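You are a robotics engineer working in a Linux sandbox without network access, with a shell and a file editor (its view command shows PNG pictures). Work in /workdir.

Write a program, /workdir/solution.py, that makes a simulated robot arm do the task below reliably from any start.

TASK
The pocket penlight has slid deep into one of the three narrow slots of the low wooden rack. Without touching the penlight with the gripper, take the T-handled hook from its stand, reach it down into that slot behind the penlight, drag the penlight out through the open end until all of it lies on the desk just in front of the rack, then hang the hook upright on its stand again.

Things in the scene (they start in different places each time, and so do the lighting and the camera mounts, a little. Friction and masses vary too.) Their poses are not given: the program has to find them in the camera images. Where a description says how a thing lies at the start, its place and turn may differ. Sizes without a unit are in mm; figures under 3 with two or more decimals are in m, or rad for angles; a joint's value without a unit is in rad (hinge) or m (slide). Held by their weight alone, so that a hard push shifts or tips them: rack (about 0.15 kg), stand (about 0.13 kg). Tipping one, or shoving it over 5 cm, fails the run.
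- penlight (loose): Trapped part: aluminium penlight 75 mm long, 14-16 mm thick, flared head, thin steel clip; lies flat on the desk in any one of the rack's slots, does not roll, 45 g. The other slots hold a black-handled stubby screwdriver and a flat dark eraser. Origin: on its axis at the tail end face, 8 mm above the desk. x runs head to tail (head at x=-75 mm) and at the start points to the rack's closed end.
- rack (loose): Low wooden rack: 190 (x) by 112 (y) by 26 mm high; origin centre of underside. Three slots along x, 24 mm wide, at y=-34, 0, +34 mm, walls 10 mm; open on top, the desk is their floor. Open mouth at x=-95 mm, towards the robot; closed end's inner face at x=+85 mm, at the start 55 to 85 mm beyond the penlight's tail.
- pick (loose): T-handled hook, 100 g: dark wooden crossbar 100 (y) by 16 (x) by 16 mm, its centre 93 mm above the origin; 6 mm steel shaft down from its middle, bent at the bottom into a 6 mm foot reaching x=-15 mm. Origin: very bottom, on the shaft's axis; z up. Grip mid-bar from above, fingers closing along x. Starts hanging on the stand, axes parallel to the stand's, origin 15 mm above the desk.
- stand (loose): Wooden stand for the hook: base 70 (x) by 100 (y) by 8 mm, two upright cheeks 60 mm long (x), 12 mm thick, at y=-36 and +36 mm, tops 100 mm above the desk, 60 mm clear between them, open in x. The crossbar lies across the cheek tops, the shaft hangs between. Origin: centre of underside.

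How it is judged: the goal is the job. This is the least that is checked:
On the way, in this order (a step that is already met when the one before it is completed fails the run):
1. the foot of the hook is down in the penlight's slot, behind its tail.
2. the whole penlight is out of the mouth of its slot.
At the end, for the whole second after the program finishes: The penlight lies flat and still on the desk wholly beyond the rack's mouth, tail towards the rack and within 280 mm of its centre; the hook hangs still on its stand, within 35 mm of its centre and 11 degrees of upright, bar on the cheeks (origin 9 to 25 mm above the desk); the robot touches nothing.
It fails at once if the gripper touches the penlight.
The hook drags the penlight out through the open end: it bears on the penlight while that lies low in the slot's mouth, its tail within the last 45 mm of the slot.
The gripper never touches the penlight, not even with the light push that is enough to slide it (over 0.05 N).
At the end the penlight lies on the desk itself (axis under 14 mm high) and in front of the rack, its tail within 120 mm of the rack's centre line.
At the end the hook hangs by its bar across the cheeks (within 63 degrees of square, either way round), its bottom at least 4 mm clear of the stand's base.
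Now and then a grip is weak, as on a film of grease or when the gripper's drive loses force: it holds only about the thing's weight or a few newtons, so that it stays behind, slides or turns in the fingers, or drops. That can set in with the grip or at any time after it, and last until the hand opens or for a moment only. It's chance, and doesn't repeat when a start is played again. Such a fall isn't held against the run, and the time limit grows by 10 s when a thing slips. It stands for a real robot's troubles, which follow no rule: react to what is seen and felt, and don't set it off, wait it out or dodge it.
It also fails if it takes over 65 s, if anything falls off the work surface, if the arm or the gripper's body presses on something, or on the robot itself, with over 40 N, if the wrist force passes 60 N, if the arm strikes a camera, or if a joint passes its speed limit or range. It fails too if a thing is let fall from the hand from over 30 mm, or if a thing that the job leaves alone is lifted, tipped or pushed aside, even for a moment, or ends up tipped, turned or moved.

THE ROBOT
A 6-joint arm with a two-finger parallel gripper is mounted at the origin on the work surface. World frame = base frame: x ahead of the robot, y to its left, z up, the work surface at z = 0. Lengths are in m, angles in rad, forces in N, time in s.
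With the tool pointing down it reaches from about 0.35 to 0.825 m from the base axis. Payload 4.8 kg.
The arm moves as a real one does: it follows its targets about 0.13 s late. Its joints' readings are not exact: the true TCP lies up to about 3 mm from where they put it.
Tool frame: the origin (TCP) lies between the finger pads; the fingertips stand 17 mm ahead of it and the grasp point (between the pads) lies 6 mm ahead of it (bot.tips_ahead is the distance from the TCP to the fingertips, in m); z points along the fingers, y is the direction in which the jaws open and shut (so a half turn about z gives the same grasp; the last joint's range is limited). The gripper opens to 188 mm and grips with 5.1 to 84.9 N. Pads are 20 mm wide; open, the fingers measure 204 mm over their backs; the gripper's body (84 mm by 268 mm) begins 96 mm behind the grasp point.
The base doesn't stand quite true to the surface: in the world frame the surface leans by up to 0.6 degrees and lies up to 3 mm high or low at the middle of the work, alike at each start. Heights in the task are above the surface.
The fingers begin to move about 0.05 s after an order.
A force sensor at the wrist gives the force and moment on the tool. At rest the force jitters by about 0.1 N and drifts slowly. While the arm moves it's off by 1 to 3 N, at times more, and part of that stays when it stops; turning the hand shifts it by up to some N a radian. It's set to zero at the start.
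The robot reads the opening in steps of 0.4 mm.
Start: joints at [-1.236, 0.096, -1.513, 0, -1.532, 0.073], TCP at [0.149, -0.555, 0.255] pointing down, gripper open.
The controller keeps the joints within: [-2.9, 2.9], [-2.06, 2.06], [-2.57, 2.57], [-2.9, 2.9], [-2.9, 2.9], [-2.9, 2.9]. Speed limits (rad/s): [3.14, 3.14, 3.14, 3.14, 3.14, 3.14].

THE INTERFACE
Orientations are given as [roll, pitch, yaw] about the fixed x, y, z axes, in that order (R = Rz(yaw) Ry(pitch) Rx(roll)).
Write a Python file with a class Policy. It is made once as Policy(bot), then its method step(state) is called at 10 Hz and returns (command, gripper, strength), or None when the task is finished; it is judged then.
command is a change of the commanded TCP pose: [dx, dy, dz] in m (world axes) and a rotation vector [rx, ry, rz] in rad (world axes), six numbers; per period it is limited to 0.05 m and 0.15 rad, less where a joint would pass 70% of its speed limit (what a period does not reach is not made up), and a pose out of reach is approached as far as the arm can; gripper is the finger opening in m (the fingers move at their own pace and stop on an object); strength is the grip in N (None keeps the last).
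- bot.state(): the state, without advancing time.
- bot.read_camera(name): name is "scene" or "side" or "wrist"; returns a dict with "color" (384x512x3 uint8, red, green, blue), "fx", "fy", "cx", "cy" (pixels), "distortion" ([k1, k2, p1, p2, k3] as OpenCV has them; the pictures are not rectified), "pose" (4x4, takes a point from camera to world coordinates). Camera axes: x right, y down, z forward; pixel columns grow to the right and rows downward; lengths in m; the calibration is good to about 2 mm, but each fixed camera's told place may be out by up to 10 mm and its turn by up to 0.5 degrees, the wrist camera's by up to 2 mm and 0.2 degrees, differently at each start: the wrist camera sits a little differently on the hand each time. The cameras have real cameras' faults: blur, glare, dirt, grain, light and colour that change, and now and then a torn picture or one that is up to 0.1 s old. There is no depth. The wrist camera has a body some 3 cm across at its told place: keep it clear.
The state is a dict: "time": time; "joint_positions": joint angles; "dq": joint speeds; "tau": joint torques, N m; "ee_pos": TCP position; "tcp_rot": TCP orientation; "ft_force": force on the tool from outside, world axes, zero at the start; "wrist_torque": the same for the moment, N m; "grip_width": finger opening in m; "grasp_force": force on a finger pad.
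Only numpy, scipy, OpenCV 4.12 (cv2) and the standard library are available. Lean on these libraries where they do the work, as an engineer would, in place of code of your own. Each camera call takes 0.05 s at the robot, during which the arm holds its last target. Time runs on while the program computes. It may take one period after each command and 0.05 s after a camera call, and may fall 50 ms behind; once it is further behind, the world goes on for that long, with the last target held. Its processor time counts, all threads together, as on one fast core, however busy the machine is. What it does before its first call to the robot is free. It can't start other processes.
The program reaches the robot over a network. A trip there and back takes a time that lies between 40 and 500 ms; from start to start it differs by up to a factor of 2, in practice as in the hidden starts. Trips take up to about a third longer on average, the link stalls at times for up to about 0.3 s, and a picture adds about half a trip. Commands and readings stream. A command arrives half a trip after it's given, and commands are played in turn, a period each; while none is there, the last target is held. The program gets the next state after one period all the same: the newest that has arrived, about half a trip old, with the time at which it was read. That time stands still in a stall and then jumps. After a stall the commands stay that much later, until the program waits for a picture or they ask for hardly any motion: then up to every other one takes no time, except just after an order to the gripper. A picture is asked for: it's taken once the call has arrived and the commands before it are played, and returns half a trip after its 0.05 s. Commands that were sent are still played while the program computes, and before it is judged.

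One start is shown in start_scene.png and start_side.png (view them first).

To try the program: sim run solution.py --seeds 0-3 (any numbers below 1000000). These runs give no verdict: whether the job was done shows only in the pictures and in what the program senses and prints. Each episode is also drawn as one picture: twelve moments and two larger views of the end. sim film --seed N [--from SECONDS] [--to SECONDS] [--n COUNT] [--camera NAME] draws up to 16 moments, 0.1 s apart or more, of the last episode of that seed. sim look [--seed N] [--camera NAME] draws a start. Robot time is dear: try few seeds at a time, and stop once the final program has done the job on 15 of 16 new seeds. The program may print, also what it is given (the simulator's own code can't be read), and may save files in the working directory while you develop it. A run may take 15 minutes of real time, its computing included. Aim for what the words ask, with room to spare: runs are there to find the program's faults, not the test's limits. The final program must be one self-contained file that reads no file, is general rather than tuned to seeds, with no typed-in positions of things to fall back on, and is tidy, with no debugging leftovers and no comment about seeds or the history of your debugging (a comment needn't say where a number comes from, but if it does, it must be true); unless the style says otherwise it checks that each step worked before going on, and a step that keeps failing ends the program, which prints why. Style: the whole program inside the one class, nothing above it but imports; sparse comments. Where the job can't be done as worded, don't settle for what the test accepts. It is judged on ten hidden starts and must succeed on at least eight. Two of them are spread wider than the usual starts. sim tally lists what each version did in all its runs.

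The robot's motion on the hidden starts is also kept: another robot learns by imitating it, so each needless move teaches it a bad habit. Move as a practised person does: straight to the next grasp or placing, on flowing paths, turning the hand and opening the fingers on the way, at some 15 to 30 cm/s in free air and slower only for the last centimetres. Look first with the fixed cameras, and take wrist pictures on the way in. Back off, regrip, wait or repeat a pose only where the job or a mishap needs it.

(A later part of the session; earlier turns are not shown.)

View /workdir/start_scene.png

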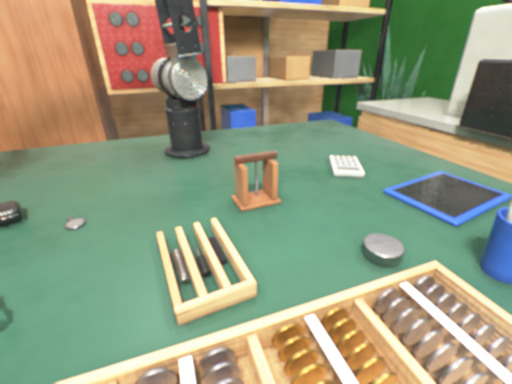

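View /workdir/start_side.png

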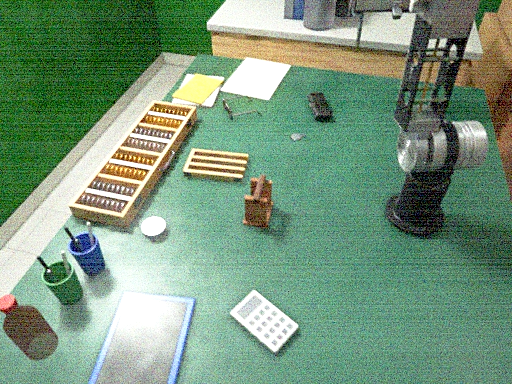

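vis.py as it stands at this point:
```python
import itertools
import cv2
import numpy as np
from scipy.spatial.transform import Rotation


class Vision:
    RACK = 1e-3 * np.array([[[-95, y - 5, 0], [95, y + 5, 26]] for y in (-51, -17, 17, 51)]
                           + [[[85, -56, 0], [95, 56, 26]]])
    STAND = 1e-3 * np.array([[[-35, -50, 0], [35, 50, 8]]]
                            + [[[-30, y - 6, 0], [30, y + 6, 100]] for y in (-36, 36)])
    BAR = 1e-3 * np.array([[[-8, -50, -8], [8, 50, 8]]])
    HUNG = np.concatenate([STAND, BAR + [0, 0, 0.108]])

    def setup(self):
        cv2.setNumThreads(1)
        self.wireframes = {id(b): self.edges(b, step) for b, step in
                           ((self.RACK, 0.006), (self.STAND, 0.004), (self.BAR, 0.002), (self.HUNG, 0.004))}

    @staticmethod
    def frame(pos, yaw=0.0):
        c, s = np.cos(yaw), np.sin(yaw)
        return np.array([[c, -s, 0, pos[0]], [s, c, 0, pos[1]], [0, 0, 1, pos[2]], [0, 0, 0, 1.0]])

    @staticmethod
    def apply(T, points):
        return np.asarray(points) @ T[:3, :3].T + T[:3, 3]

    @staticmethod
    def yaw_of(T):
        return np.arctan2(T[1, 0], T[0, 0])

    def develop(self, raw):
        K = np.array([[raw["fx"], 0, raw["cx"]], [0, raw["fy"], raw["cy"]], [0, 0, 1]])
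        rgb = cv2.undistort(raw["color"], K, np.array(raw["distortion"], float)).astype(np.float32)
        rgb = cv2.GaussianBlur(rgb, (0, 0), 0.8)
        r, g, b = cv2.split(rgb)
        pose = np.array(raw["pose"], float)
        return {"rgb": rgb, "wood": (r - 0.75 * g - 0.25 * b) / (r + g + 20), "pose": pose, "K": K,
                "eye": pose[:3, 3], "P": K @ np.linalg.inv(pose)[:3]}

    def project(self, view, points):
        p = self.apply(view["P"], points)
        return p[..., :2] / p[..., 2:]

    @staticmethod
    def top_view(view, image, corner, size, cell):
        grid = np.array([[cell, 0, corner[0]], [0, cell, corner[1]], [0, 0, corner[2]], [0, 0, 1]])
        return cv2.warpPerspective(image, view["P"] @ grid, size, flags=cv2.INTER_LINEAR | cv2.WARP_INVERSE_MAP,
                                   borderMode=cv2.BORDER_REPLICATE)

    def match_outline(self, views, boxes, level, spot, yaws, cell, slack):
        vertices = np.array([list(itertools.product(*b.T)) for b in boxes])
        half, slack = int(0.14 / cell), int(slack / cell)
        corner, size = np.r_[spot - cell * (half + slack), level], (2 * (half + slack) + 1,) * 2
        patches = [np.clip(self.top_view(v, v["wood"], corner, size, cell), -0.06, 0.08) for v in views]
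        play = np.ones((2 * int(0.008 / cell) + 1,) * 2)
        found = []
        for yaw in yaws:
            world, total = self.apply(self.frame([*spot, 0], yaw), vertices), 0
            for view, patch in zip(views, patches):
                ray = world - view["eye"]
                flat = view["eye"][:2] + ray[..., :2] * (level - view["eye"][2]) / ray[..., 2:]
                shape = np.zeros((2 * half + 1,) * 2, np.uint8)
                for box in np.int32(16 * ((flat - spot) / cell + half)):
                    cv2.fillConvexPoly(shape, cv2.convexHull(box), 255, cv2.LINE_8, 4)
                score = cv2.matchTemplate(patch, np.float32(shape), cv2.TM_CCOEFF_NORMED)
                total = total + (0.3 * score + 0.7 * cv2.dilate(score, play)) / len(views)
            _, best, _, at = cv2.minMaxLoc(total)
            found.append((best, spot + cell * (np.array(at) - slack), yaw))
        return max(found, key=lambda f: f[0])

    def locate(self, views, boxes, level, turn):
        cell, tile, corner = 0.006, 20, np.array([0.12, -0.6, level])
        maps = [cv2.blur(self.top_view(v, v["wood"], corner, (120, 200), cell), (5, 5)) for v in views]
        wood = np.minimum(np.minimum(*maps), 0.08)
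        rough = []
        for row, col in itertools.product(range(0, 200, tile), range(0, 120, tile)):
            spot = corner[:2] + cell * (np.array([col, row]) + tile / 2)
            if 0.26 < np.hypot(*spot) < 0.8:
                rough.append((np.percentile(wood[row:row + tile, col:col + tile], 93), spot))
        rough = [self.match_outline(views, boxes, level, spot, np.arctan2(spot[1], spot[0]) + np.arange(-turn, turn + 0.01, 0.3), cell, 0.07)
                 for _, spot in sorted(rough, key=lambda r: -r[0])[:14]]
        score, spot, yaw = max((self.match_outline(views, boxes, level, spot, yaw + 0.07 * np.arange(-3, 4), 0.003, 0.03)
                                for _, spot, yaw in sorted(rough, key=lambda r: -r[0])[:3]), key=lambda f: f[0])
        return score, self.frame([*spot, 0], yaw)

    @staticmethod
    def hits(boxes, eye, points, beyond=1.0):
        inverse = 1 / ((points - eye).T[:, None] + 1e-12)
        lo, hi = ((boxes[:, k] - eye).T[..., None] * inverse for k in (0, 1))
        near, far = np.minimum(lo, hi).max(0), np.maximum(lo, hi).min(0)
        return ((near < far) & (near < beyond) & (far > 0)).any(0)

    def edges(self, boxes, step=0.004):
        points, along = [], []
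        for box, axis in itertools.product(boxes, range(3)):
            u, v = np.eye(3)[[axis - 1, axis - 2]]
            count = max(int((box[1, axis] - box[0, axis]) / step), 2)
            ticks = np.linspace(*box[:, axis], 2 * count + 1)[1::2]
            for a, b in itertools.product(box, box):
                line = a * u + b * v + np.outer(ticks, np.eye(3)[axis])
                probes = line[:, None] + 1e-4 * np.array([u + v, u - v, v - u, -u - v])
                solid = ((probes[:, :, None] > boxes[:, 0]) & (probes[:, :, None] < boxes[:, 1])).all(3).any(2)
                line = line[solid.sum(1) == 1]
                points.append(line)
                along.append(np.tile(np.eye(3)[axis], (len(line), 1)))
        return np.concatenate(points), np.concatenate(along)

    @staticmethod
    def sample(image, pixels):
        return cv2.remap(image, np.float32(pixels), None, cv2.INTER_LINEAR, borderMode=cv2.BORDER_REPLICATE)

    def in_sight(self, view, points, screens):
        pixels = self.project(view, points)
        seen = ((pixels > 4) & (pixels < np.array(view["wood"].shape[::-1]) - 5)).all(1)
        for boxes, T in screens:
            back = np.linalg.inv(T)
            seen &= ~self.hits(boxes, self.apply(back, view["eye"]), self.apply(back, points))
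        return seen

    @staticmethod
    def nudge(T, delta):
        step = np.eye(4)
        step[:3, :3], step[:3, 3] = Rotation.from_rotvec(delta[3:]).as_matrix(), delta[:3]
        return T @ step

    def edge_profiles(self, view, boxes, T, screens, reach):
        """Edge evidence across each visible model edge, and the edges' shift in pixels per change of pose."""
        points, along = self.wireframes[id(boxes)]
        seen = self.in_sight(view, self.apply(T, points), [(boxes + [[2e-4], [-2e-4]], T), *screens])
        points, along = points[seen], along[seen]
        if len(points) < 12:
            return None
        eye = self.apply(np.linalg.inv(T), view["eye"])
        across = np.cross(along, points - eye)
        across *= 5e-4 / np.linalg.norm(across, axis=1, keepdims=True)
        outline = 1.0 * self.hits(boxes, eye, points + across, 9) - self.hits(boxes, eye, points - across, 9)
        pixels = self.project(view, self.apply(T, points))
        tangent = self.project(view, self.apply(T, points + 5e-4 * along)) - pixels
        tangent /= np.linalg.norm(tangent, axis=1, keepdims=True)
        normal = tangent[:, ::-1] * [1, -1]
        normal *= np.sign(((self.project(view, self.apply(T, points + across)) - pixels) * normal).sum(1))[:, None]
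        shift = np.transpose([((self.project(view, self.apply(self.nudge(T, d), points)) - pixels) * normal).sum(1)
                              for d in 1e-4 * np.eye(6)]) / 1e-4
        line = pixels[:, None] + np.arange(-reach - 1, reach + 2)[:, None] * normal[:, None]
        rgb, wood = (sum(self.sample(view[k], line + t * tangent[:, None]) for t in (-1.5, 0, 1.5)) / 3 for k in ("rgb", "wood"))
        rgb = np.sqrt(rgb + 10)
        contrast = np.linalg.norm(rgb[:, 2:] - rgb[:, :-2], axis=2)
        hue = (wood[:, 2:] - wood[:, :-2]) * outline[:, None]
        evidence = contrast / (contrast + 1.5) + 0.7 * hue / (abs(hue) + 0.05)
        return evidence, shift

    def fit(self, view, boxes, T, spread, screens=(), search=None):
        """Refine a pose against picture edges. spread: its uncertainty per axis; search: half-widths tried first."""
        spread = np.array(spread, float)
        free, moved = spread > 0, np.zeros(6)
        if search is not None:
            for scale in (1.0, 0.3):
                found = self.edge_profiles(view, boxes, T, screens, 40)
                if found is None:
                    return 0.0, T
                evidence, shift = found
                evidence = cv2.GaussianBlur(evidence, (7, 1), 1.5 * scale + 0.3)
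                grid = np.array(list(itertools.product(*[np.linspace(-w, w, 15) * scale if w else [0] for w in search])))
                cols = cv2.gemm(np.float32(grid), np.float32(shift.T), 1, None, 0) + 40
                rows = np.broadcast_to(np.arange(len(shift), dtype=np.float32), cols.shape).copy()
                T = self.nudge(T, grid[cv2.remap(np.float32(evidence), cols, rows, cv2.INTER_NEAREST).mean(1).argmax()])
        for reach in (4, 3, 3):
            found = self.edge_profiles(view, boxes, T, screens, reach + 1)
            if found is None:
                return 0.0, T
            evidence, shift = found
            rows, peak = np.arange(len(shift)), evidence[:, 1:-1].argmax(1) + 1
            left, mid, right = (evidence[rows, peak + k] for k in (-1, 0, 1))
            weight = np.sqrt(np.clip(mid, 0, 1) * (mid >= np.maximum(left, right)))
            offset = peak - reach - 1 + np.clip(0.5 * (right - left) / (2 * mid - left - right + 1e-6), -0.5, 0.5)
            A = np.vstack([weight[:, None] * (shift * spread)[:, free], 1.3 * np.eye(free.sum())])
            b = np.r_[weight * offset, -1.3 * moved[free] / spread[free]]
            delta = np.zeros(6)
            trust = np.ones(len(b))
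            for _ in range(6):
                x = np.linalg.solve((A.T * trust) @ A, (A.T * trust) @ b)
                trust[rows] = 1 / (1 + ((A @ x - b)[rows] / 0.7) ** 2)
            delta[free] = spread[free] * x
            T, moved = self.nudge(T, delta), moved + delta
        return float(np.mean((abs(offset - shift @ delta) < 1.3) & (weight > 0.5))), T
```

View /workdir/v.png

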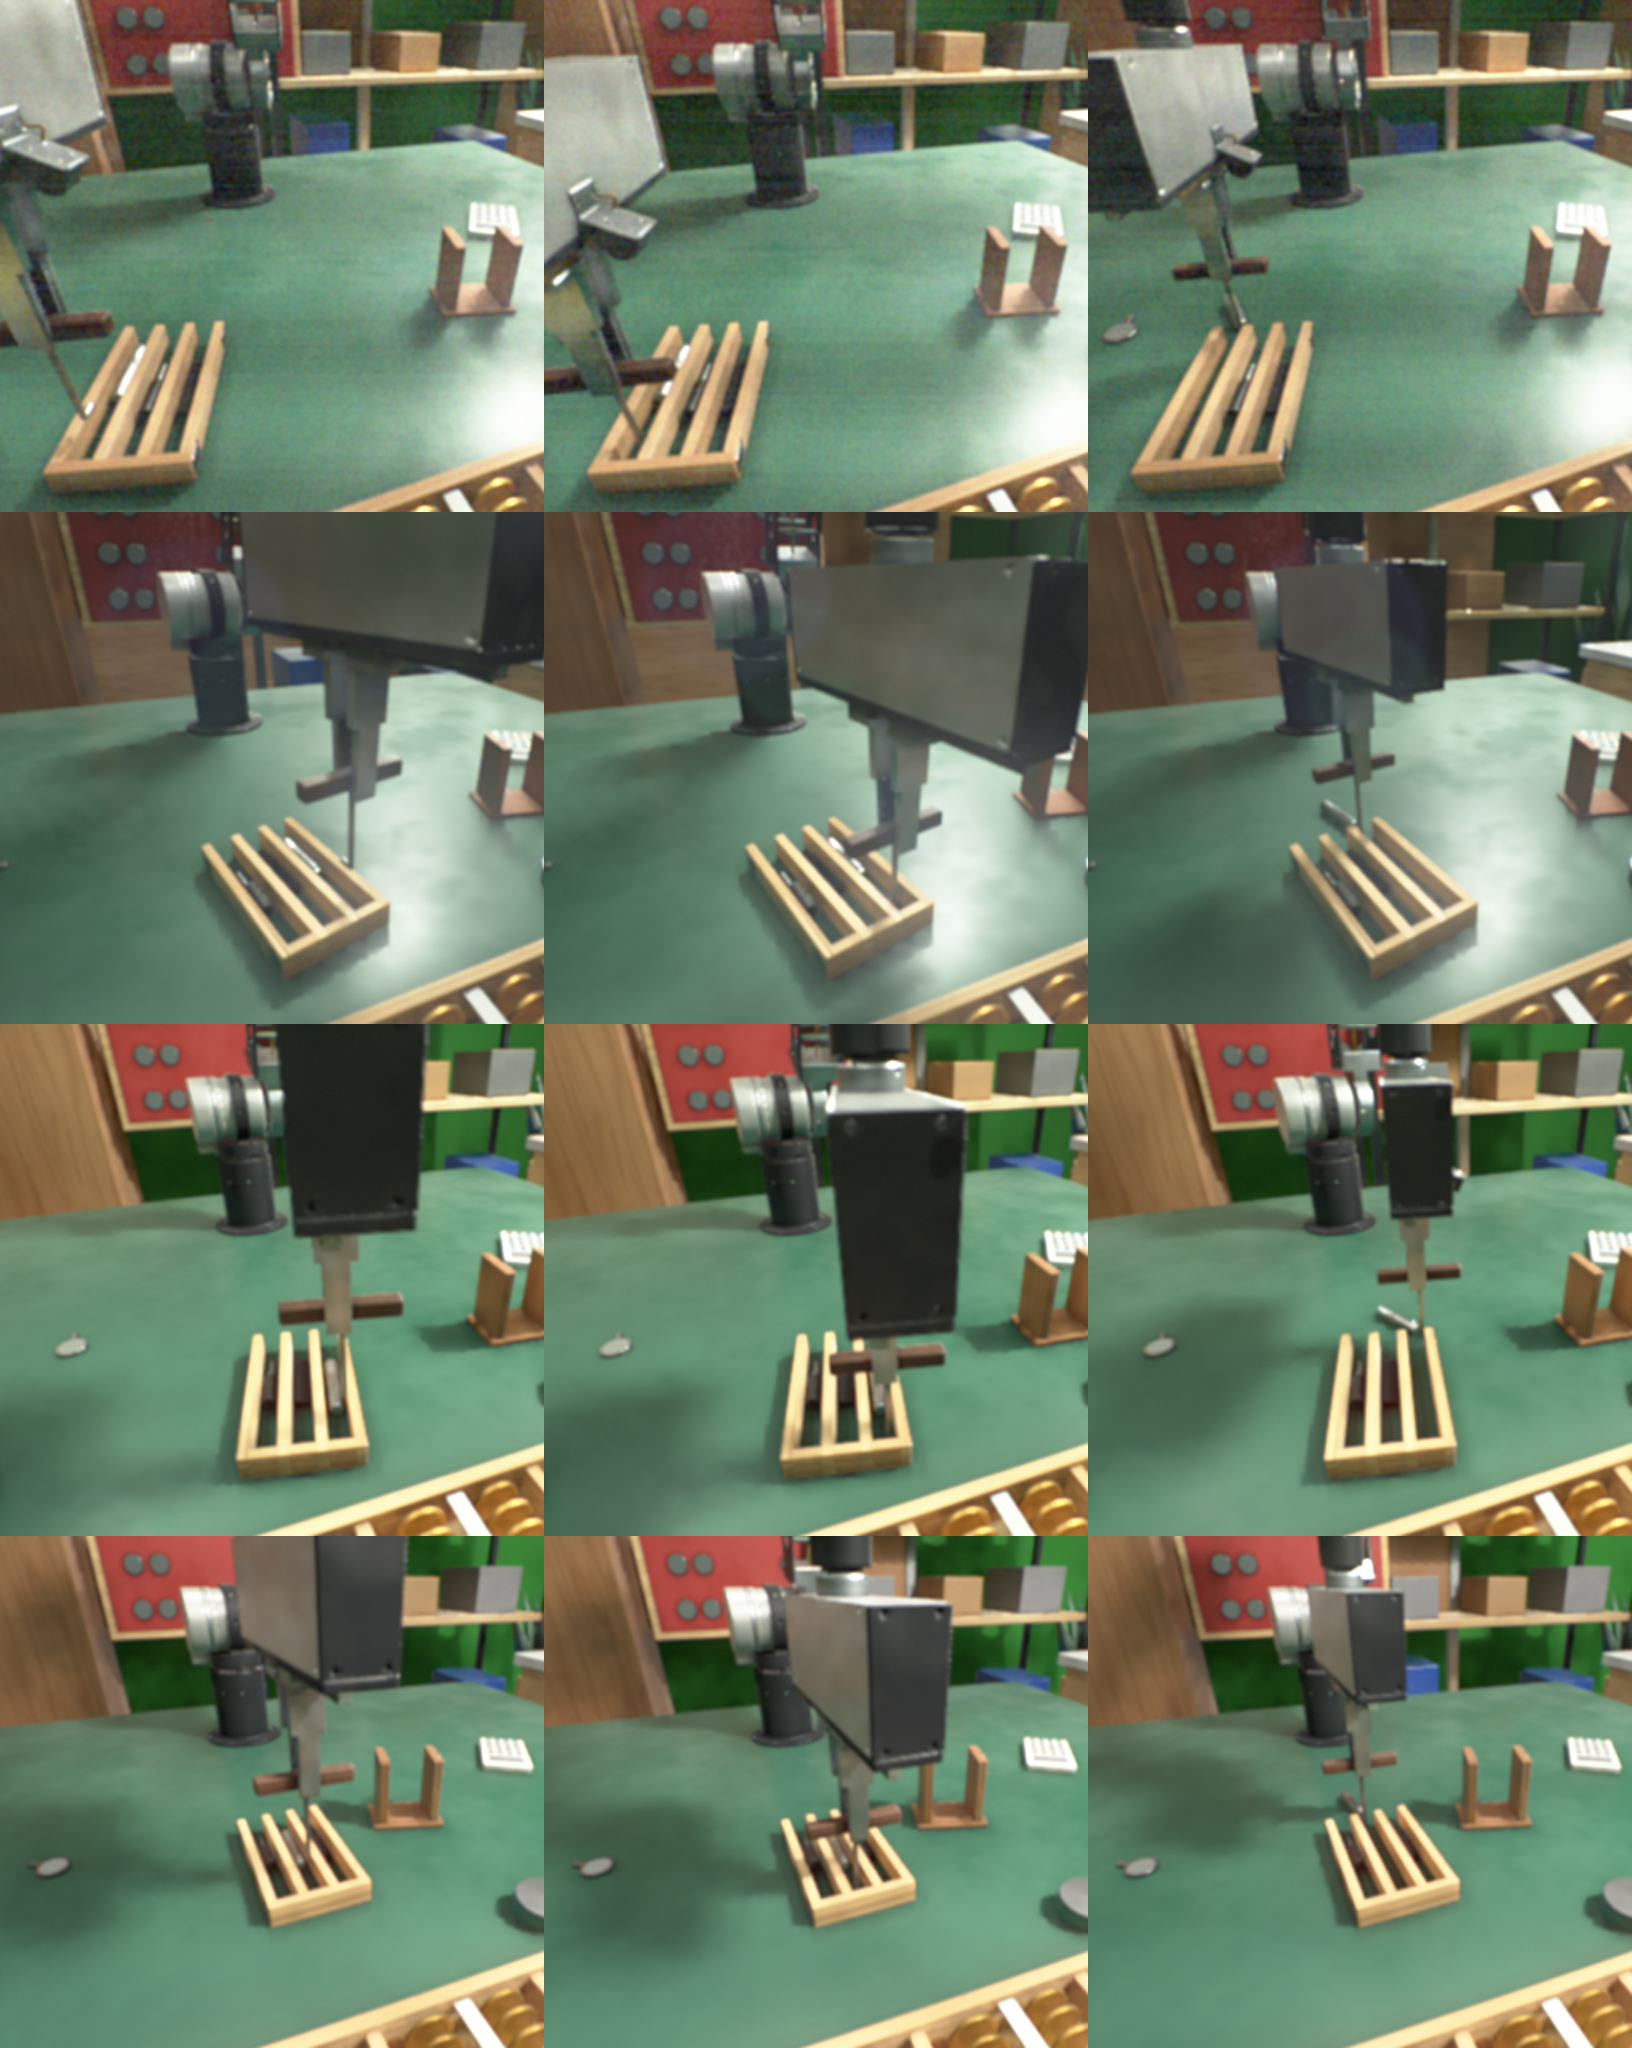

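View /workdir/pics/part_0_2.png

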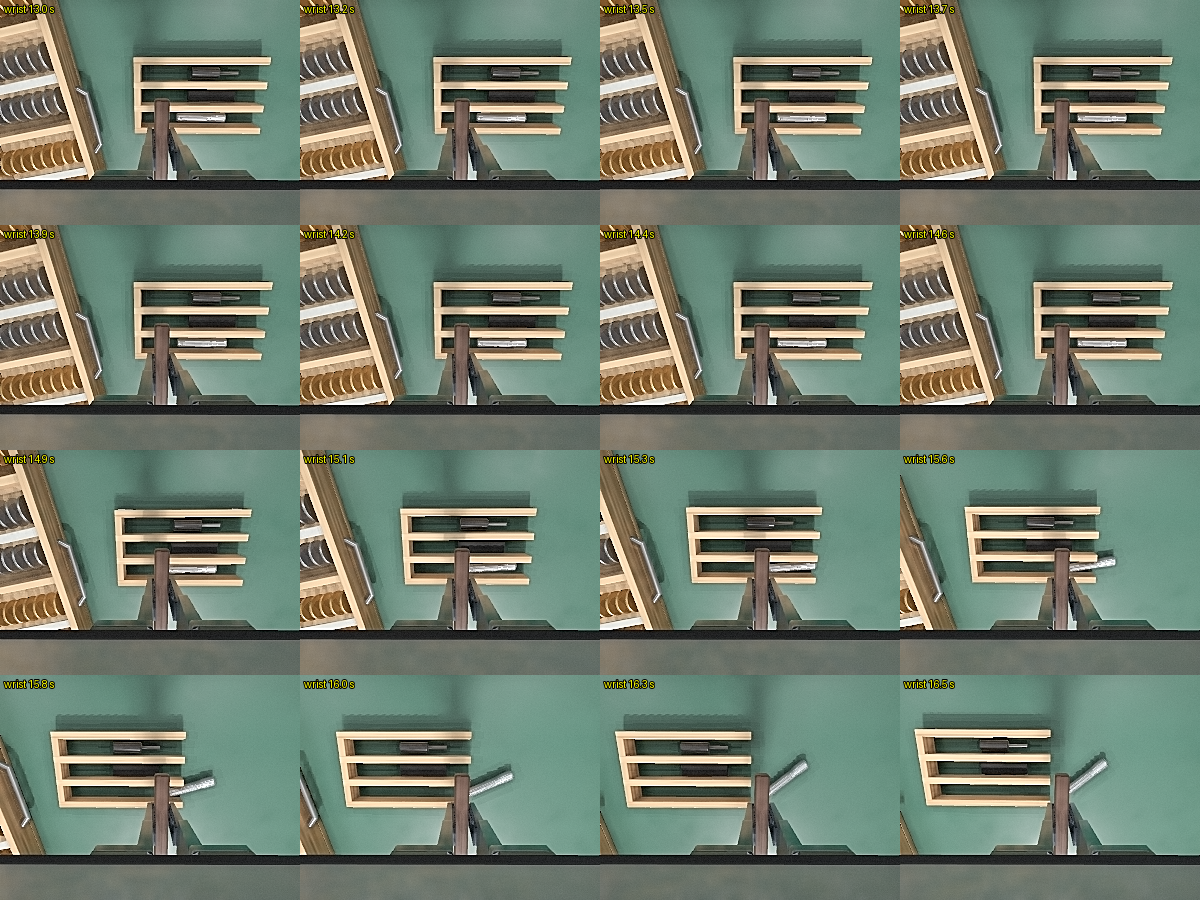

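```bash
cd /workdir; sed -i 's/BAR = 1e-3 \* np.array(\[\[\[-8, -50, -8\], \[8, 50, 8\]\]\])/BAR = 1e-3 * np.array([[[-7.3, -49.5, -7.3], [7.3, 49.5, 7.3]]])/' vis.py; cat >> vis.py <<'E'

    def patch(self, view, T, xs, ys, z):
        """The picture laid out on a plane of a thing's frame: rows along xs, columns along ys."""
        points = self.apply(T, np.stack(np.broadcast_arrays(xs[:, None], ys[None], z), -1))
        pixels = self.project(view, points)
        return self.sample(view["rgb"], pixels), self.sample(view["wood"], pixels)

    def centre_bar(self, view, bar):
        side = np.sign(self.apply(np.linalg.inv(bar), view["eye"])[1])
        ys = np.arange(0.03, 0.072, 0.0005)
        rgb, wood = self.patch(view, bar, np.arange(-0.014, 0.0145, 0.001), side * ys, 0.0)
        look = np.dstack([np.sqrt(rgb + 10), 15 * wood])
        unlike = np.minimum(*[np.linalg.norm(look[10:19] - flank.mean(0), axis=2).mean(0) for flank in (look[:4], look[-4:])])
        unlike = unlike / (unlike + 1.5)
        step = np.convolve(unlike, np.r_[-np.hanning(26)[1:13], np.hanning(26)[13:25]], "valid")
        end = ys[step.argmax() + 12] - 0.00025
        return step.max() / 6, bar @ self.frame([0, side * (end - 0.0506), 0])
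E
cat > t4.py <<'E'
import glob,pickle,cv2,numpy as np,time
from vis import *
np.set_printoptions(suppress=True,precision=1,linewidth=200)
V=Vision(); V.setup()
HAND=1e-3*np.array([[[-44,-136,-260],[44,136,-88]],[[-13,7,-90],[13,22,19]],[[-13,-22,-90],[13,-7,19]],[[-20,-45,-90],[20,45,-28]]])
F=np.array([[0,-1,0,0],[-1,0,0,0],[0,0,-1,0],[0,0,0,1.]])
def H(st):
    T=V.frame(st['ee_pos']); T[:3,:3]=Rotation.from_euler('xyz',st['tcp_rot']).as_matrix(); return T
for f in ['7730613','7590690','7752526','7794150']:
    log,pics=pickle.load(open(glob.glob('data/r_*'+f+'.pkl')[0],'rb'))
    P={n[0]+n[1]+':'+tag:(V.develop(r),st) for n,r,st,tag,pos in pics}
    mount=np.linalg.inv(H(P['wr:grip'][1]))@P['wr:grip'][0]['pose']
    hand=lambda w:w['pose']@np.linalg.inv(mount)
    vs=[P['sc:'][0],P['si:'][0]]
    a,R=V.locate(vs,V.RACK,0.018,.9);b,S=V.locate(vs,V.HUNG,0.05,1.5)
    print(f)
    for k in ('stand0','stand'):
        w=P['wr:'+k][0]
        q,S1=V.fit(w,V.HUNG,S,[.01,.01,.003,0,0,.1],[(HAND[:1],hand(w))],search=[.02,.02,0,0,0,.2])
        B=S1@V.frame([0,0,.108])
        q1,S1=V.fit(w,V.STAND,S1,[.01,.01,.003,0,0,.1],[(V.BAR,B)])
        q2,B=V.fit(w,V.BAR,S1@V.frame([0,0,.108]),[.01,0,0,0,0,.1],search=[.015,0,0,0,0,0])
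        q3,B=V.centre_bar(w,B)
        print('  ',k,np.round([q1,q2,q3],2).tolist(),S1[:3,3]*1e3,(np.linalg.inv(S1)@B)[:3,3]*1e3,'in hand',(np.linalg.inv(H(P['wr:grip'][1])@F)@B)[:3,3]*1e3)
    for k in ('grip','rack0','rack1','rack2','in','out'):
        w=P['wr:'+k][0]; G=hand(w)@F; q,B=V.centre_bar(w,G); print('  ',k,round(q,2),(np.linalg.inv(G)@B)[1,3].round(4)*1e3,end='')
        if k!='grip':
            q,R1=V.fit(w,V.RACK,R,[.01,.01,.003,0,0,.1],[(HAND,hand(w)),(V.BAR,G)],search=[.02,.02,0,0,0,.14]); print('  rack',round(q,2),R1[:3,3]*1e3,np.degrees(V.yaw_of(R1)).round(1),end='')
            if k=='rack2': R2=R1
        print()
    q,R3=V.fit(vs[0],V.RACK,R2,[.007,.007,.007,0,0,.005],search=[.015,.015,.015,0,0,0]); off=R3[:3,3]-R2[:3,3]; print('  cal',round(q,2),off*1e3)
    for k in ('rack2','in','out'):
        s,st=P['sc:'+k]; T=V.frame(off)@H(st); G=T@F
        q,B=V.fit(s,V.BAR,G,[0,.005,.01,.1,0,0],[(HAND,T)],search=[0,.008,.015,.15,0,0]); D=np.linalg.inv(G)@B
        print('   scene',k,round(q,2),D[:3,3]*1e3,np.degrees(Rotation.from_matrix(D[:3,:3]).as_rotvec()))
E
python3 t4.py
```

```text
7730613
   stand0 [0.65, 0.61, 0.43] [534.2 245.1  -3.4] [ 14.8   4.4 108. ] in hand [13.2 -2.2 -4.2]
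   stand [0.72, 0.57, 0.42] [533.9 245.1  -2.7] [ 15.    4.8 108. ] in hand [13.1 -1.7 -3.5]
   grip 0.54 -2.7
   rack0 0.32 -13.700000000000001  rack 0.47 [ 581.  -153.1   -0. ] -13.8
   rack1 0.7 -2.7  rack 0.6 [ 581.  -152.6    0.8] -14.0
   rack2 0.51 -2.6  rack 0.61 [ 550.9 -143.8   -3.4] -14.1
   in 0.54 -2.7  rack 0.64 [ 552.2 -144.5   -2.9] -14.0
   out 0.61 -2.7  rack 0.82 [ 559.4 -146.1   -2.7] -13.9
  cal 0.63 [ 11.3 -12.    7.8]
   scene rack2 0.64 [0.  5.9 1. ] [ 1.2 -0.  -0. ]
   scene in 0.59 [0.  0.6 2.5] [ 1.1  0.  -0. ]
   scene out 0.68 [-0.   6.  -1.3] [ 2.5 -0.  -0. ]
7590690
   stand0 [0.74, 0.51, 0.44] [535.5 322.7  -3.7] [-14.6  -8.1 108. ] in hand [-10.1  -2.3  -2.9]
   stand [0.76, 0.51, 0.39] [535.5 323.   -4.3] [-14.6  -9.7 108. ] in hand [-10.2  -3.5  -3.4]
   grip 0.3 -5.7
   rack0 0.61 -0.7  rack 0.44 [592.5 -20.4  -0. ] 12.7
   rack1 0.64 -1.2  rack 0.6 [592.5 -20.4   0.4] 12.7
   rack2 0.31 0.3  rack 0.8 [592.5 -20.3  -0. ] 12.5
   in 0.44 -0.2  rack 0.69 [592.4 -20.7  -0.9] 12.6
   out 0.46 -0.2  rack 0.77 [591.5 -20.1  -3.5] 12.6
  cal 0.89 [ 4.9 -4.6 -6.3]
   scene rack2 0.84 [0.  2.2 2.1] [ 0.7 -0.  -0. ]
   scene in 0.77 [ 0.  -4.6  1.9] [ 1.3 -0.  -0. ]
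   scene out 0.69 [0.  0.1 1. ] [-0.4  0.  -0. ]
7752526
   stand0 [0.84, 0.47, 0.22] [565.2 275.2  -4.8] [ -4.5   8.8 108. ] in hand [ 0.2 13.8 -4.1]
   stand [0.83, 0.48, 0.21] [565.3 275.1  -4.5] [ -4.6   8.9 108. ] in hand [ 0.2 13.7 -3.9]
   grip 0.47 4.8999999999999995
   rack0 0.55 4.8  rack 0.3 [604.8 -18.3   1. ] -12.0
   rack1 0.31 5.8  rack 0.58 [605.1 -19.1  -0.2] -12.0
   rack2 0.35 -7.2  rack 0.92 [605.  -19.   -1.2] -12.0
   in 0.49 4.3  rack 0.74 [605.1 -19.4  -1.6] -11.9
   out 0.27 6.8999999999999995  rack 0.9 [604.5 -19.   -4.9] -12.0
  cal 0.47 [ 5.4 -0.3 -0.6]
   scene rack2 0.61 [ 0.   5.8 -1.2] [ 0.7  0.  -0. ]
   scene in 0.0 [ 0. -0.  0.] [ 0. -0.  0.]
   scene out 0.6 [ 0.   5.7 -2.6] [ 0.1 -0.  -0. ]
7794150
   stand0 [0.8, 0.43, 0.33] [462.3 170.5  -2.3] [ -7.    6.8 108. ] in hand [-1.  12.5 -3.8]
   stand [0.85, 0.44, 0.32] [462.4 170.5  -2.4] [ -7.1   7.3 108. ] in hand [-0.9 13.1 -3.9]
   grip 0.34 0.3
   rack0 0.68 0.3  rack 0.47 [522.6  -7.    0. ] 2.0
   rack1 0.58 -0.2  rack 0.66 [522.8  -6.6   1.2] 2.1
   rack2 0.56 -5.7  rack 0.86 [522.2  -6.3  -0.9] 2.2
   in 0.41 -0.7  rack 0.8 [522.1  -6.5  -0.9] 2.2
   out 0.34 0.3  rack 0.77 [522.1  -6.2  -2.1] 2.2
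  cal 0.73 [ 8.4 -1.4 -0.1]
   scene rack2 0.81 [ 0.   2.9 -2.2] [-1.2 -0.  -0. ]
   scene in 0.66 [-0.   3.4  0.1] [-2.8 -0.  -0. ]
   scene out 0.79 [-0.   2.  -2.9] [-1.  0.  0.]
```

```bash
cd /workdir; python3 - <<'E'
s=open('vis.py').read()
a=s.index('    def edge_profiles'); b=s.index('    def patch')
s=s[:a]+'''    def visible_edges(self, view, boxes, T, screens):
        """Pixels on a model's visible edges, their normals, which side is solid, and their motion per change of pose."""
        points, along = self.wireframes[id(boxes)]
        seen = self.in_sight(view, self.apply(T, points), [(boxes + [[2e-4], [-2e-4]], T), *screens])
        points, along = points[seen], along[seen]
        eye = self.apply(np.linalg.inv(T), view["eye"])
        across = np.cross(along, points - eye)
        across *= 5e-4 / np.linalg.norm(across, axis=1, keepdims=True)
        solid = 1.0 * self.hits(boxes, eye, points + across, 9) - self.hits(boxes, eye, points - across, 9)
        pixels = self.project(view, self.apply(T, points))
        normal = (self.project(view, self.apply(T, points + 5e-4 * along)) - pixels)[:, ::-1] * [1, -1]
        normal *= np.sign(((self.project(view, self.apply(T, points + across)) - pixels) * normal).sum(1))[:, None]
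        normal /= np.linalg.norm(normal, axis=1, keepdims=True) + 1e-12
        motion = [self.project(view, self.apply(self.nudge(T, d), points)) - pixels for d in 1e-4 * np.eye(6)]
        return pixels, normal, solid, np.array(motion) / 1e-4

    def evidence(self, image, pixels, normal, solid):
        pixels, normal = np.float32(pixels), np.float32(normal)
        step = self.sample(image, pixels + normal) - self.sample(image, pixels - normal)
        contrast = np.sqrt(np.einsum("ijk,ijk->ij", step, step))
        hue = step[..., 3] * np.float32(solid)
        return contrast / (contrast + 1.5) + 0.7 * hue / (abs(hue) + 0.5)

    def fit(self, view, boxes, T, spread, screens=(), search=None, on_green=True):
        """Refine a pose against the picture's edges. Per axis, spread is its uncertainty and search the range tried first."""
        spread = np.array(spread, float)
        free, moved = spread > 0, np.zeros(6)
        if search is not None:
            search, pitch = np.array(search, float), np.array([0.003] * 3 + [0.003 / abs(boxes).max()] * 3)
            for image in (cv2.GaussianBlur(view["look"], (0, 0), 1.2), view["look"]):
                pixels, normal, solid, motion = self.visible_edges(view, boxes, T, screens)
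                if len(pixels) < 12:
                    return 0.0, T
                ticks = [np.linspace(-w, w, 2 * int(np.ceil(w / p - 0.01)) + 1) for w, p in zip(search, pitch)]
                grid = np.float32(list(itertools.product(*ticks)))
                shifted = cv2.gemm(grid, np.float32(motion.reshape(6, -1)), 1, None, 0).reshape(len(grid), -1, 2)
                T = self.nudge(T, grid[self.evidence(image, shifted + np.float32(pixels), normal, solid * on_green).mean(1).argmax()])
                search, pitch = np.minimum(search, pitch), pitch / 3
        for reach in (3, 2):
            pixels, normal, solid, motion = self.visible_edges(view, boxes, T, screens)
            if len(pixels) < 12:
                return 0.0, T
            line = pixels + np.arange(-reach - 1, reach + 2)[:, None, None] * normal
            evidence = self.evidence(view["look"], line, normal, solid * on_green)
            shift = (motion * normal).sum(2).T
            each, peak = np.arange(len(shift)), evidence[1:-1].argmax(0) + 1
            left, mid, right = (evidence[peak + k, each] for k in (-1, 0, 1))
            weight = np.sqrt(np.clip(mid, 0, 1) * (mid >= np.maximum(left, right)))
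            offset = peak - reach - 1 + np.clip(0.5 * (right - left) / (2 * mid - left - right + 1e-6), -0.5, 0.5)
            A = np.vstack([weight[:, None] * (shift * spread)[:, free], 1.3 * np.eye(free.sum())])
            b = np.r_[weight * offset, -1.3 * moved[free] / spread[free]]
            delta, trust = np.zeros(6), np.ones(len(b))
            for _ in range(6):
                x = np.linalg.solve((A.T * trust) @ A, (A.T * trust) @ b)
                trust[each] = 1 / (1 + ((A @ x - b)[each] / 0.7) ** 2)
            delta[free] = spread[free] * x
            T, moved = self.nudge(T, delta), moved + delta
        return float(np.mean((abs(offset - shift @ delta) < 1.3) & (weight > 0.5))), T
'''
s=s.replace('''        return {"rgb": rgb, "wood": (r - 0.75 * g - 0.25 * b) / (r + g + 20), "pose": pose, "K": K,
''','''        wood = (r - 0.75 * g - 0.25 * b) / (r + g + 20)
        return {"rgb": rgb, "wood": wood, "look": np.dstack([np.sqrt(rgb + 10), 10 * wood]), "pose": pose,
''')
open('vis.py','w').write(s)
E
cat > t4.py <<'E'
import glob,pickle,cv2,numpy as np,time
from vis import *
np.set_printoptions(suppress=True,precision=1,linewidth=200)
V=Vision(); V.setup()
HAND=1e-3*np.array([[[-44,-136,-260],[44,136,-88]],[[-13,7,-90],[13,22,19]],[[-13,-22,-90],[13,-7,19]],[[-20,-45,-90],[20,45,-28]]])
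F=np.array([[0,-1,0,0],[-1,0,0,0],[0,0,-1,0],[0,0,0,1.]])
def H(st):
    T=V.frame(st['ee_pos']); T[:3,:3]=Rotation.from_euler('xyz',st['tcp_rot']).as_matrix(); return T
def draw(im,v,boxes,T,col,s=1):
    for u in V.visible_edges(v,boxes,T,[])[0]: cv2.circle(im,tuple(np.int32((u+.5)*s)),1,col,-1)
out=[]
for f in ['7730613','7590690','7752526','7794150']:
    log,pics=pickle.load(open(glob.glob('data/r_*'+f+'.pkl')[0],'rb'))
    P={n[0]+n[1]+':'+tag:(V.develop(r),st) for n,r,st,tag,pos in pics}
    mount=np.linalg.inv(H(P['wr:grip'][1]))@P['wr:grip'][0]['pose']
    hand=lambda w:w['pose']@np.linalg.inv(mount)
    vs=[P['sc:'][0],P['si:'][0]]
    a,R=V.locate(vs,V.RACK,0.018,.9);b,S=V.locate(vs,V.HUNG,0.05,1.5)
    print(f)
    for k in ('stand0','stand'):
        w=P['wr:'+k][0]; t=time.process_time()
        q1,S1=V.fit(w,V.STAND,S,[.01,.01,.0005,0,0,.1],[(HAND[:1],hand(w))],search=[.018,.018,0,0,0,.2])
        q2,B=V.fit(w,V.BAR,S1@V.frame([0,0,.108]),[.01,.01,0,0,0,.05],search=[.018,.012,0,0,0,0],on_green=False)
        print('  ',k,round(time.process_time()-t,2),np.round([q1,q2],2).tolist(),S1[:3,3]*1e3,(np.linalg.inv(S1)@B)[:3,3]*1e3,'in hand',(np.linalg.inv(H(P['wr:grip'][1])@F)@B)[:3,3]*1e3)
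    im=cv2.resize(np.uint8(w['rgb'][:,:,::-1]),None,fx=4,fy=4,interpolation=cv2.INTER_CUBIC); draw(im,w,V.BAR,B,(255,0,0),4); draw(im,w,V.STAND,S1,(0,0,255),4); out.append(im[480:1140,850:1330])
    for k in ('grip','rack0','rack1','rack2','in','out'):
        w=P['wr:'+k][0]; G=hand(w)@F; q,B=V.fit(w,V.BAR,G,[.002,.01,0,0,0,0],[(HAND[:1],hand(w))],search=[.002,.009,0,0,0,0],on_green=False); print('  ',k,round(q,2),(np.linalg.inv(G)@B)[:3,3].round(4)*1e3,end='')
        if k!='grip':
            t=time.process_time()
            q,R1=V.fit(w,V.RACK,R,[.01,.01,.003,0,0,.1],[(HAND,hand(w)),(V.BAR,G)],search=[.018,.018,0,0,0,.09]); print('  rack',round(time.process_time()-t,2),round(q,2),R1[:3,3]*1e3,np.degrees(V.yaw_of(R1)).round(1),end='')
        print()
cv2.imwrite('v.png',np.hstack(out))
E
python3 t4.py
```

View /workdir/v.png

```text
7730613
   stand0 0.08 [0.75, 0.73] [533.5 244.7  -0. ] [  1.    3.9 108. ] in hand [-1.3 -3.1 -0.9]
   stand 0.07 [0.78, 0.7] [533.7 244.9  -0. ] [  1.    3.8 108. ] in hand [-1.1 -3.  -0.8]
   grip 0.92 [-0.4 -1.6  0. ]
   rack0 0.84 [ 0.2 -1.9  0. ]  rack 0.09 0.47 [ 581.1 -153.3   -0.1] -13.8
   rack1 0.72 [-0.  -1.9  0. ]  rack 0.06 0.67 [ 581.  -152.8    0.9] -14.0
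   rack2 0.72 [-0.1 -1.7  0. ]  rack 0.03 0.72 [ 581.1 -151.7   -2.5] -14.0
   in 0.68 [-0.4 -1.7  0. ]  rack 0.03 0.76 [ 581.1 -152.1   -2. ] -14.0
   out 0.9 [ 0.1 -1.9  0. ]  rack 0.03 0.84 [ 581.  -151.6   -2.8] -14.0
7590690
   stand0 0.06 [0.73, 0.5] [535.2 322.1  -0.1] [  1.1  -6.6 108. ] in hand [ 5.4 -1.5  0.9]
   stand 0.05 [0.79, 0.51] [535.3 322.5  -0.1] [  1.1  -7.3 108. ] in hand [ 5.5 -1.8  0.8]
   grip 0.76 [1.5 0.5 0. ]
   rack0 0.93 [1.5 0.5 0. ]  rack 0.08 0.49 [592.7 -20.6   0.3] 12.7
   rack1 0.67 [ 1.4 -0.1  0. ]  rack 0.06 0.65 [592.7 -20.4   0.8] 12.7
   rack2 0.56 [ 1.4 -6.6 -0. ]  rack 0.06 0.8 [592.6 -20.4   0.3] 12.5
   in 0.67 [1.8 0.9 0. ]  rack 0.05 0.7 [592.6 -20.8  -0.6] 12.6
   out 0.79 [1.4 0.5 0. ]  rack 0.06 0.77 [591.5 -20.1  -3.5] 12.6
7752526
   stand0 0.05 [0.79, 0.55] [565.2 274.7  -0.1] [ -4.2  -6.  108. ] in hand [ 0.7 -1.7  0.5]
   stand 0.06 [0.79, 0.62] [565.1 274.7  -0.2] [ -4.1  -5.4 108. ] in hand [ 0.7 -1.1  0.4]
   grip 0.73 [-0.8  6.9  0. ]
   rack0 0.97 [-0.2  6.9  0. ]  rack 0.06 0.47 [604.5 -20.    0.1] -12.0
   rack1 0.96 [-0.3  6.9 -0. ]  rack 0.06 0.6 [605.1 -19.5   0.5] -12.0
   rack2 0.68 [-0.2  5.3  0. ]  rack 0.05 0.9 [605.1 -19.   -1. ] -12.0
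   in 0.74 [-0.4  5.2  0. ]  rack 0.05 0.73 [605.1 -19.4  -1.4] -11.9
   out 0.93 [-0.3  6.8  0. ]  rack 0.05 0.91 [604.4 -19.   -4.8] -12.0
7794150
   stand0 0.05 [0.81, 0.76] [462.  169.9   0. ] [  8.1  -9.  108. ] in hand [13.6 -4.2 -1.5]
   stand 0.05 [0.87, 0.78] [462.2 170.1  -0. ] [  8.   -7.4 108. ] in hand [13.6 -2.5 -1.5]
   grip 0.81 [0.2 1.9 0. ]
   rack0 0.85 [0.1 1.3 0. ]  rack 0.06 0.48 [522.6  -7.5   0.4] 1.8
   rack1 0.89 [0.3 1.9 0. ]  rack 0.06 0.64 [522.8  -6.8   1.7] 2.2
   rack2 0.85 [0.4 1.9 0. ]  rack 0.05 0.89 [522.2  -6.4  -0.4] 2.2
   in 0.77 [ 0.5  1.9 -0. ]  rack 0.04 0.78 [522.2  -6.6  -0.7] 2.3
   out 0.79 [0.7 1.5 0. ]  rack 0.05 0.77 [522.1  -6.3  -2.1] 2.2
```

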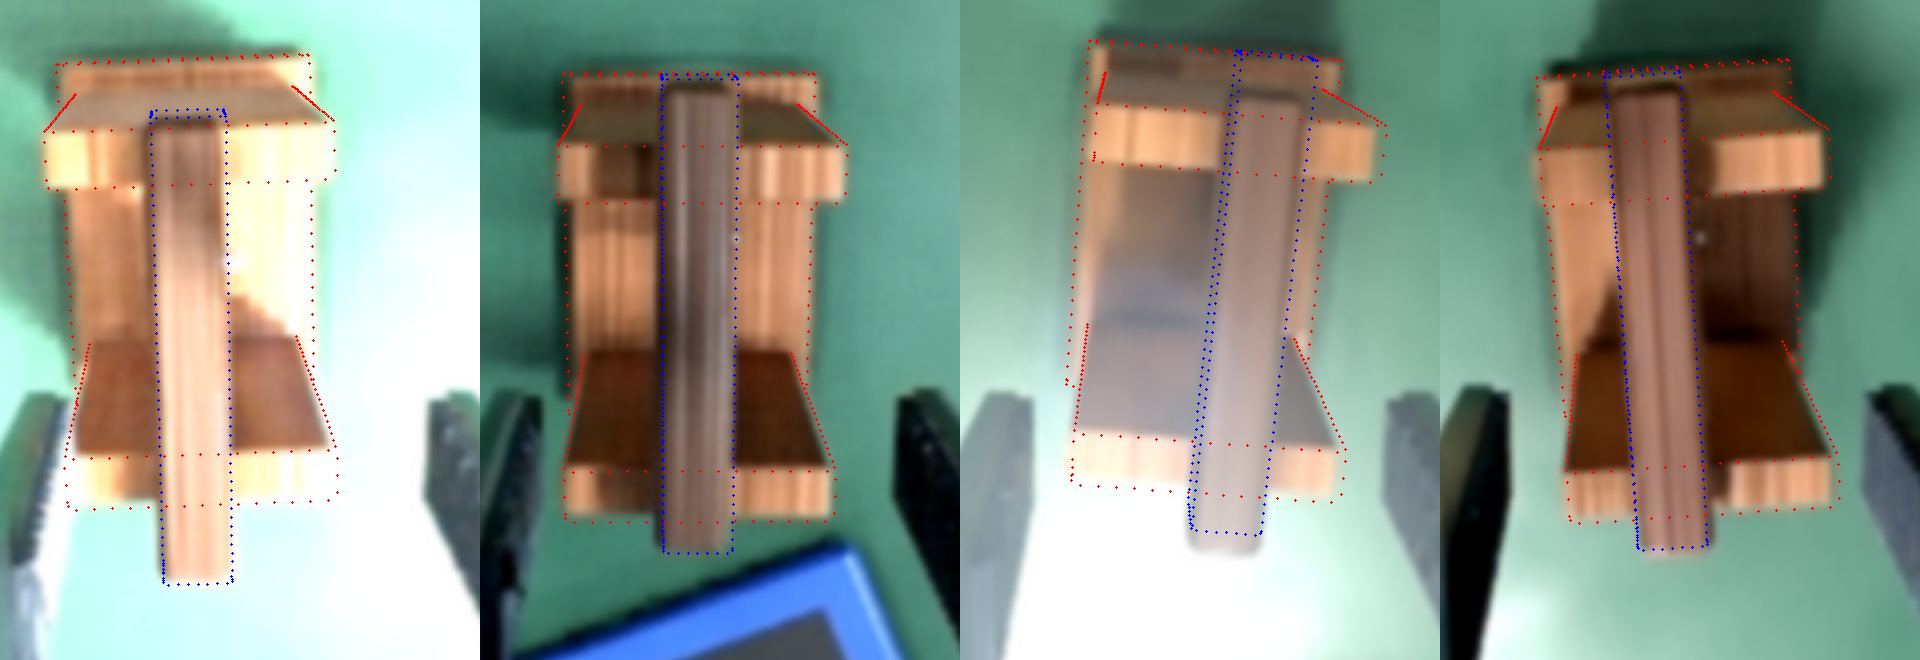

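```bash
cd /workdir; cat >> vis.py <<'E'

    def patch(self, view, T, xs, ys, z):
        """The picture laid out on a level plane of a frame: rows along xs, columns along ys."""
        points = self.apply(T, np.stack(np.broadcast_arrays(xs[:, None], ys[None], z), -1))
        return self.sample(view["look"], self.project(view, points))

    def end_evidence(self, view, bar, ys):
        """How much the bar seems to end at each y: a change along it that does not go on beside it."""
        xs = np.arange(-14, 15) * 1e-3
        step = self.patch(view, bar, xs, ys + 7e-4, 0.003) - self.patch(view, bar, xs, ys - 7e-4, 0.003)
        middle = step[10:19].mean(0)
        change = np.min([np.linalg.norm(middle - beside, axis=1) for beside in (0, step[:3].mean(0), step[-3:].mean(0))], axis=0)
        return gaussian_filter1d(change / (change + 1.0), 2)

    def slot_with_penlight(self, view, rack):
        xs, found = np.arange(-95, 85) * 1e-3, []
        for slot in (-0.034, 0.0, 0.034):
            ys = slot + np.arange(-8, 9) * 1e-3
            shine = self.patch(view, rack, xs, ys, 0.01)[..., 0]
            line = shine[:, 4:13].mean(1)
            score, tail = max((np.percentile(line[t - 72:t - 3], 25) - np.median(line[t + 4:t + 40])
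                               + 0.5 * (line[t - 6:t].mean() - line[t:t + 6].mean()), t) for t in range(76, 135))
            across = np.maximum(shine[tail - 30:tail - 3].mean(0) - shine[tail + 4:tail + 30].mean(0), 1e-3)
            found.append((score, slot, xs[tail], np.average(ys, weights=across)))
        return sorted(found, reverse=True)
E
sed -i 's/^from scipy.spatial/from scipy.ndimage import gaussian_filter1d, maximum_filter1d\nfrom scipy.spatial/' vis.py
python3 - <<'E'
s=open('/workdir/t4.py').read()
s=s.replace("    im=cv2.resize","""        B=B@V.frame([0,-(np.linalg.inv(S1)@B)[1,3],0]); d=np.arange(-24,25)*5e-4; n=V.end_evidence(w,B,d-.0497); fa=V.end_evidence(w,B,d+.049)
        sc=n+maximum_filter1d(fa,7); B=B@V.frame([0,d[sc.argmax()],0]); print('      ends',d[n.argmax()]*1e3,d[fa.argmax()]*1e3,d[sc.argmax()]*1e3,sc.max().round(2),'in hand',(np.linalg.inv(H(P['wr:grip'][1])@F)@B)[:3,3]*1e3)
    im=cv2.resize""")
s=s.replace("        if k!='grip':","""        n=V.end_evidence(w,B@V.frame([0,-(np.linalg.inv(G)@B)[1,3],0]),d-.0497); print(' END',d[n.argmax()]*1e3,n.max().round(2),end='')
        if k!='grip':""")
s=s.replace("        print()","        print()\n        if k in('rack0','rack1'): print('        pen',[(round(float(a),1),b,round(c*1e3),round((e-b)*1e3,1).item()) for a,b,c,e in V.slot_with_penlight(w,R1)])")
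open('/workdir/t4.py','w').write(s)
E
python3 t4.py | cut -c1-150
```

```text
7730613
   stand0 0.07 [0.75, 0.73] [533.5 244.7  -0. ] [  1.    3.9 108. ] in hand [-1.3 -3.1 -0.9]
      ends 4.500000000000001 6.0 4.500000000000001 1.1 in hand [-1.3 -2.5 -0.9]
   stand 0.06 [0.78, 0.7] [533.7 244.9  -0. ] [  1.    3.8 108. ] in hand [-1.1 -3.  -0.8]
      ends 4.500000000000001 5.5 4.500000000000001 1.17 in hand [-1.1 -2.3 -0.8]
   grip 0.92 [-0.4 -1.6  0. ] END -3.0 0.66
   rack0 0.84 [ 0.2 -1.9  0. ] END -1.5 0.64  rack 0.08 0.47 [ 581.1 -153.3   -0.1] -13.8
        pen [(8.0, -0.034, 1, 0.3), (3.7, 0.0, 24, 0.0), (1.6, 0.034, 24, -0.6)]
   rack1 0.72 [-0.  -1.9  0. ] END -2.5 0.77  rack 0.07 0.67 [ 581.  -152.8    0.9] -14.0
        pen [(8.2, -0.034, 1, -0.9), (4.2, 0.0, 24, -0.3), (0.7, 0.034, 39, 0.1)]
   rack2 0.72 [-0.1 -1.7  0. ] END -2.0 0.76  rack 0.04 0.72 [ 581.1 -151.7   -2.5] -14.0
   in 0.68 [-0.4 -1.7  0. ] END -2.0 0.75  rack 0.03 0.76 [ 581.1 -152.1   -2. ] -14.0
   out 0.9 [ 0.1 -1.9  0. ] END -2.5 0.79  rack 0.03 0.84 [ 581.  -151.6   -2.8] -14.0
7590690
   stand0 0.06 [0.73, 0.5] [535.2 322.1  -0.1] [  1.1  -6.6 108. ] in hand [ 5.4 -1.5  0.9]
      ends -3.5 8.0 -3.5 1.17 in hand [5.4 1.6 0.9]
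   stand 0.06 [0.79, 0.51] [535.3 322.5  -0.1] [  1.1  -7.3 108. ] in hand [ 5.5 -1.8  0.8]
      ends -7.5 8.0 -4.500000000000001 1.2 in hand [5.5 1.  0.8]
   grip 0.76 [1.5 0.5 0. ] END -1.5 0.59
   rack0 0.93 [1.5 0.5 0. ] END -1.0 0.68  rack 0.06 0.49 [592.7 -20.6   0.3] 12.7
        pen [(9.8, 0.034, 3, 0.6), (2.1, -0.034, 21, 1.3), (0.1, 0.0, -19, -2.3)]
   rack1 0.67 [ 1.4 -0.1  0. ] END -1.5 0.73  rack 0.06 0.65 [592.7 -20.4   0.8] 12.7
        pen [(10.4, 0.034, 3, 0.1), (2.2, -0.034, 21, 1.1), (0.3, 0.0, -19, 0.8)]
   rack2 0.56 [ 1.4 -6.6 -0. ] END 1.5 0.62  rack 0.06 0.8 [592.6 -20.4   0.3] 12.5
   in 0.67 [1.8 0.9 0. ] END 1.5 0.66  rack 0.06 0.7 [592.6 -20.8  -0.6] 12.6
   out 0.79 [1.4 0.5 0. ] END -1.0 0.76  rack 0.06 0.77 [591.5 -20.1  -3.5] 12.6
7752526
   stand0 0.06 [0.79, 0.55] [565.2 274.7  -0.1] [ -4.2  -6.  108. ] in hand [ 0.7 -1.7  0.5]
      ends 4.0 2.0 3.5 0.96 in hand [0.7 7.8 0.5]
   stand 0.06 [0.79, 0.62] [565.1 274.7  -0.2] [ -4.1  -5.4 108. ] in hand [ 0.7 -1.1  0.4]
      ends 3.5 2.0 3.5 1.0 in hand [0.7 7.8 0.4]
   grip 0.73 [-0.8  6.9  0. ] END 5.0 0.53
   rack0 0.97 [-0.2  6.9  0. ] END 5.0 0.7  rack 0.06 0.47 [604.5 -20.    0.1] -12.0
        pen [(9.6, 0.034, 29, 1.4), (2.8, -0.034, 10, 0.0), (0.3, 0.0, 13, -2.3)]
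   rack1 0.96 [-0.3  6.9 -0. ] END 5.5 0.61  rack 0.06 0.6 [605.1 -19.5   0.5] -12.0
        pen [(10.0, 0.034, 29, 0.3), (2.7, -0.034, 11, -1.1), (0.1, 0.0, 10, -3.0)]
   rack2 0.68 [-0.2  5.3  0. ] END 4.0 0.42  rack 0.05 0.9 [605.1 -19.   -1. ] -12.0
   in 0.74 [-0.4  5.2  0. ] END 4.500000000000001 0.63  rack 0.05 0.73 [605.1 -19.4  -1.4] -11.9
   out 0.93 [-0.3  6.8  0. ] END 5.5 0.54  rack 0.06 0.91 [604.4 -19.   -4.8] -12.0
7794150
   stand0 0.11 [0.81, 0.76] [462.  169.9   0. ] [  8.1  -9.  108. ] in hand [13.6 -4.2 -1.5]
      ends -8.0 -3.5 -3.5 0.99 in hand [13.7  1.2 -1.5]
   stand 0.06 [0.87, 0.78] [462.2 170.1  -0. ] [  8.   -7.4 108. ] in hand [13.6 -2.5 -1.5]
      ends -4.500000000000001 -4.0 -4.500000000000001 1.11 in hand [13.7  0.4 -1.5]
   grip 0.81 [0.2 1.9 0. ] END 2.5 0.74
   rack0 0.85 [0.1 1.3 0. ] END 0.0 0.79  rack 0.06 0.48 [522.6  -7.5   0.4] 1.8
        pen [(11.4, 0.0, 14, 1.7), (2.5, -0.034, 2, 2.1), (1.5, 0.034, 10, -0.2)]
   rack1 0.89 [0.3 1.9 0. ] END 2.5 0.74  rack 0.06 0.64 [522.8  -6.8   1.7] 2.2
        pen [(12.7, 0.0, 13, 0.8), (1.8, -0.034, 1, 1.5), (1.7, 0.034, 10, -1.9)]
   rack2 0.85 [0.4 1.9 0. ] END 2.5 0.76  rack 0.05 0.89 [522.2  -6.4  -0.4] 2.2
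   in 0.77 [ 0.5  1.9 -0. ] END 2.5 0.73  rack 0.04 0.78 [522.2  -6.6  -0.7] 2.3
   out 0.79 [0.7 1.5 0. ] END 2.0 0.79  rack 0.04 0.77 [522.1  -6.3  -2.1] 2.2
```

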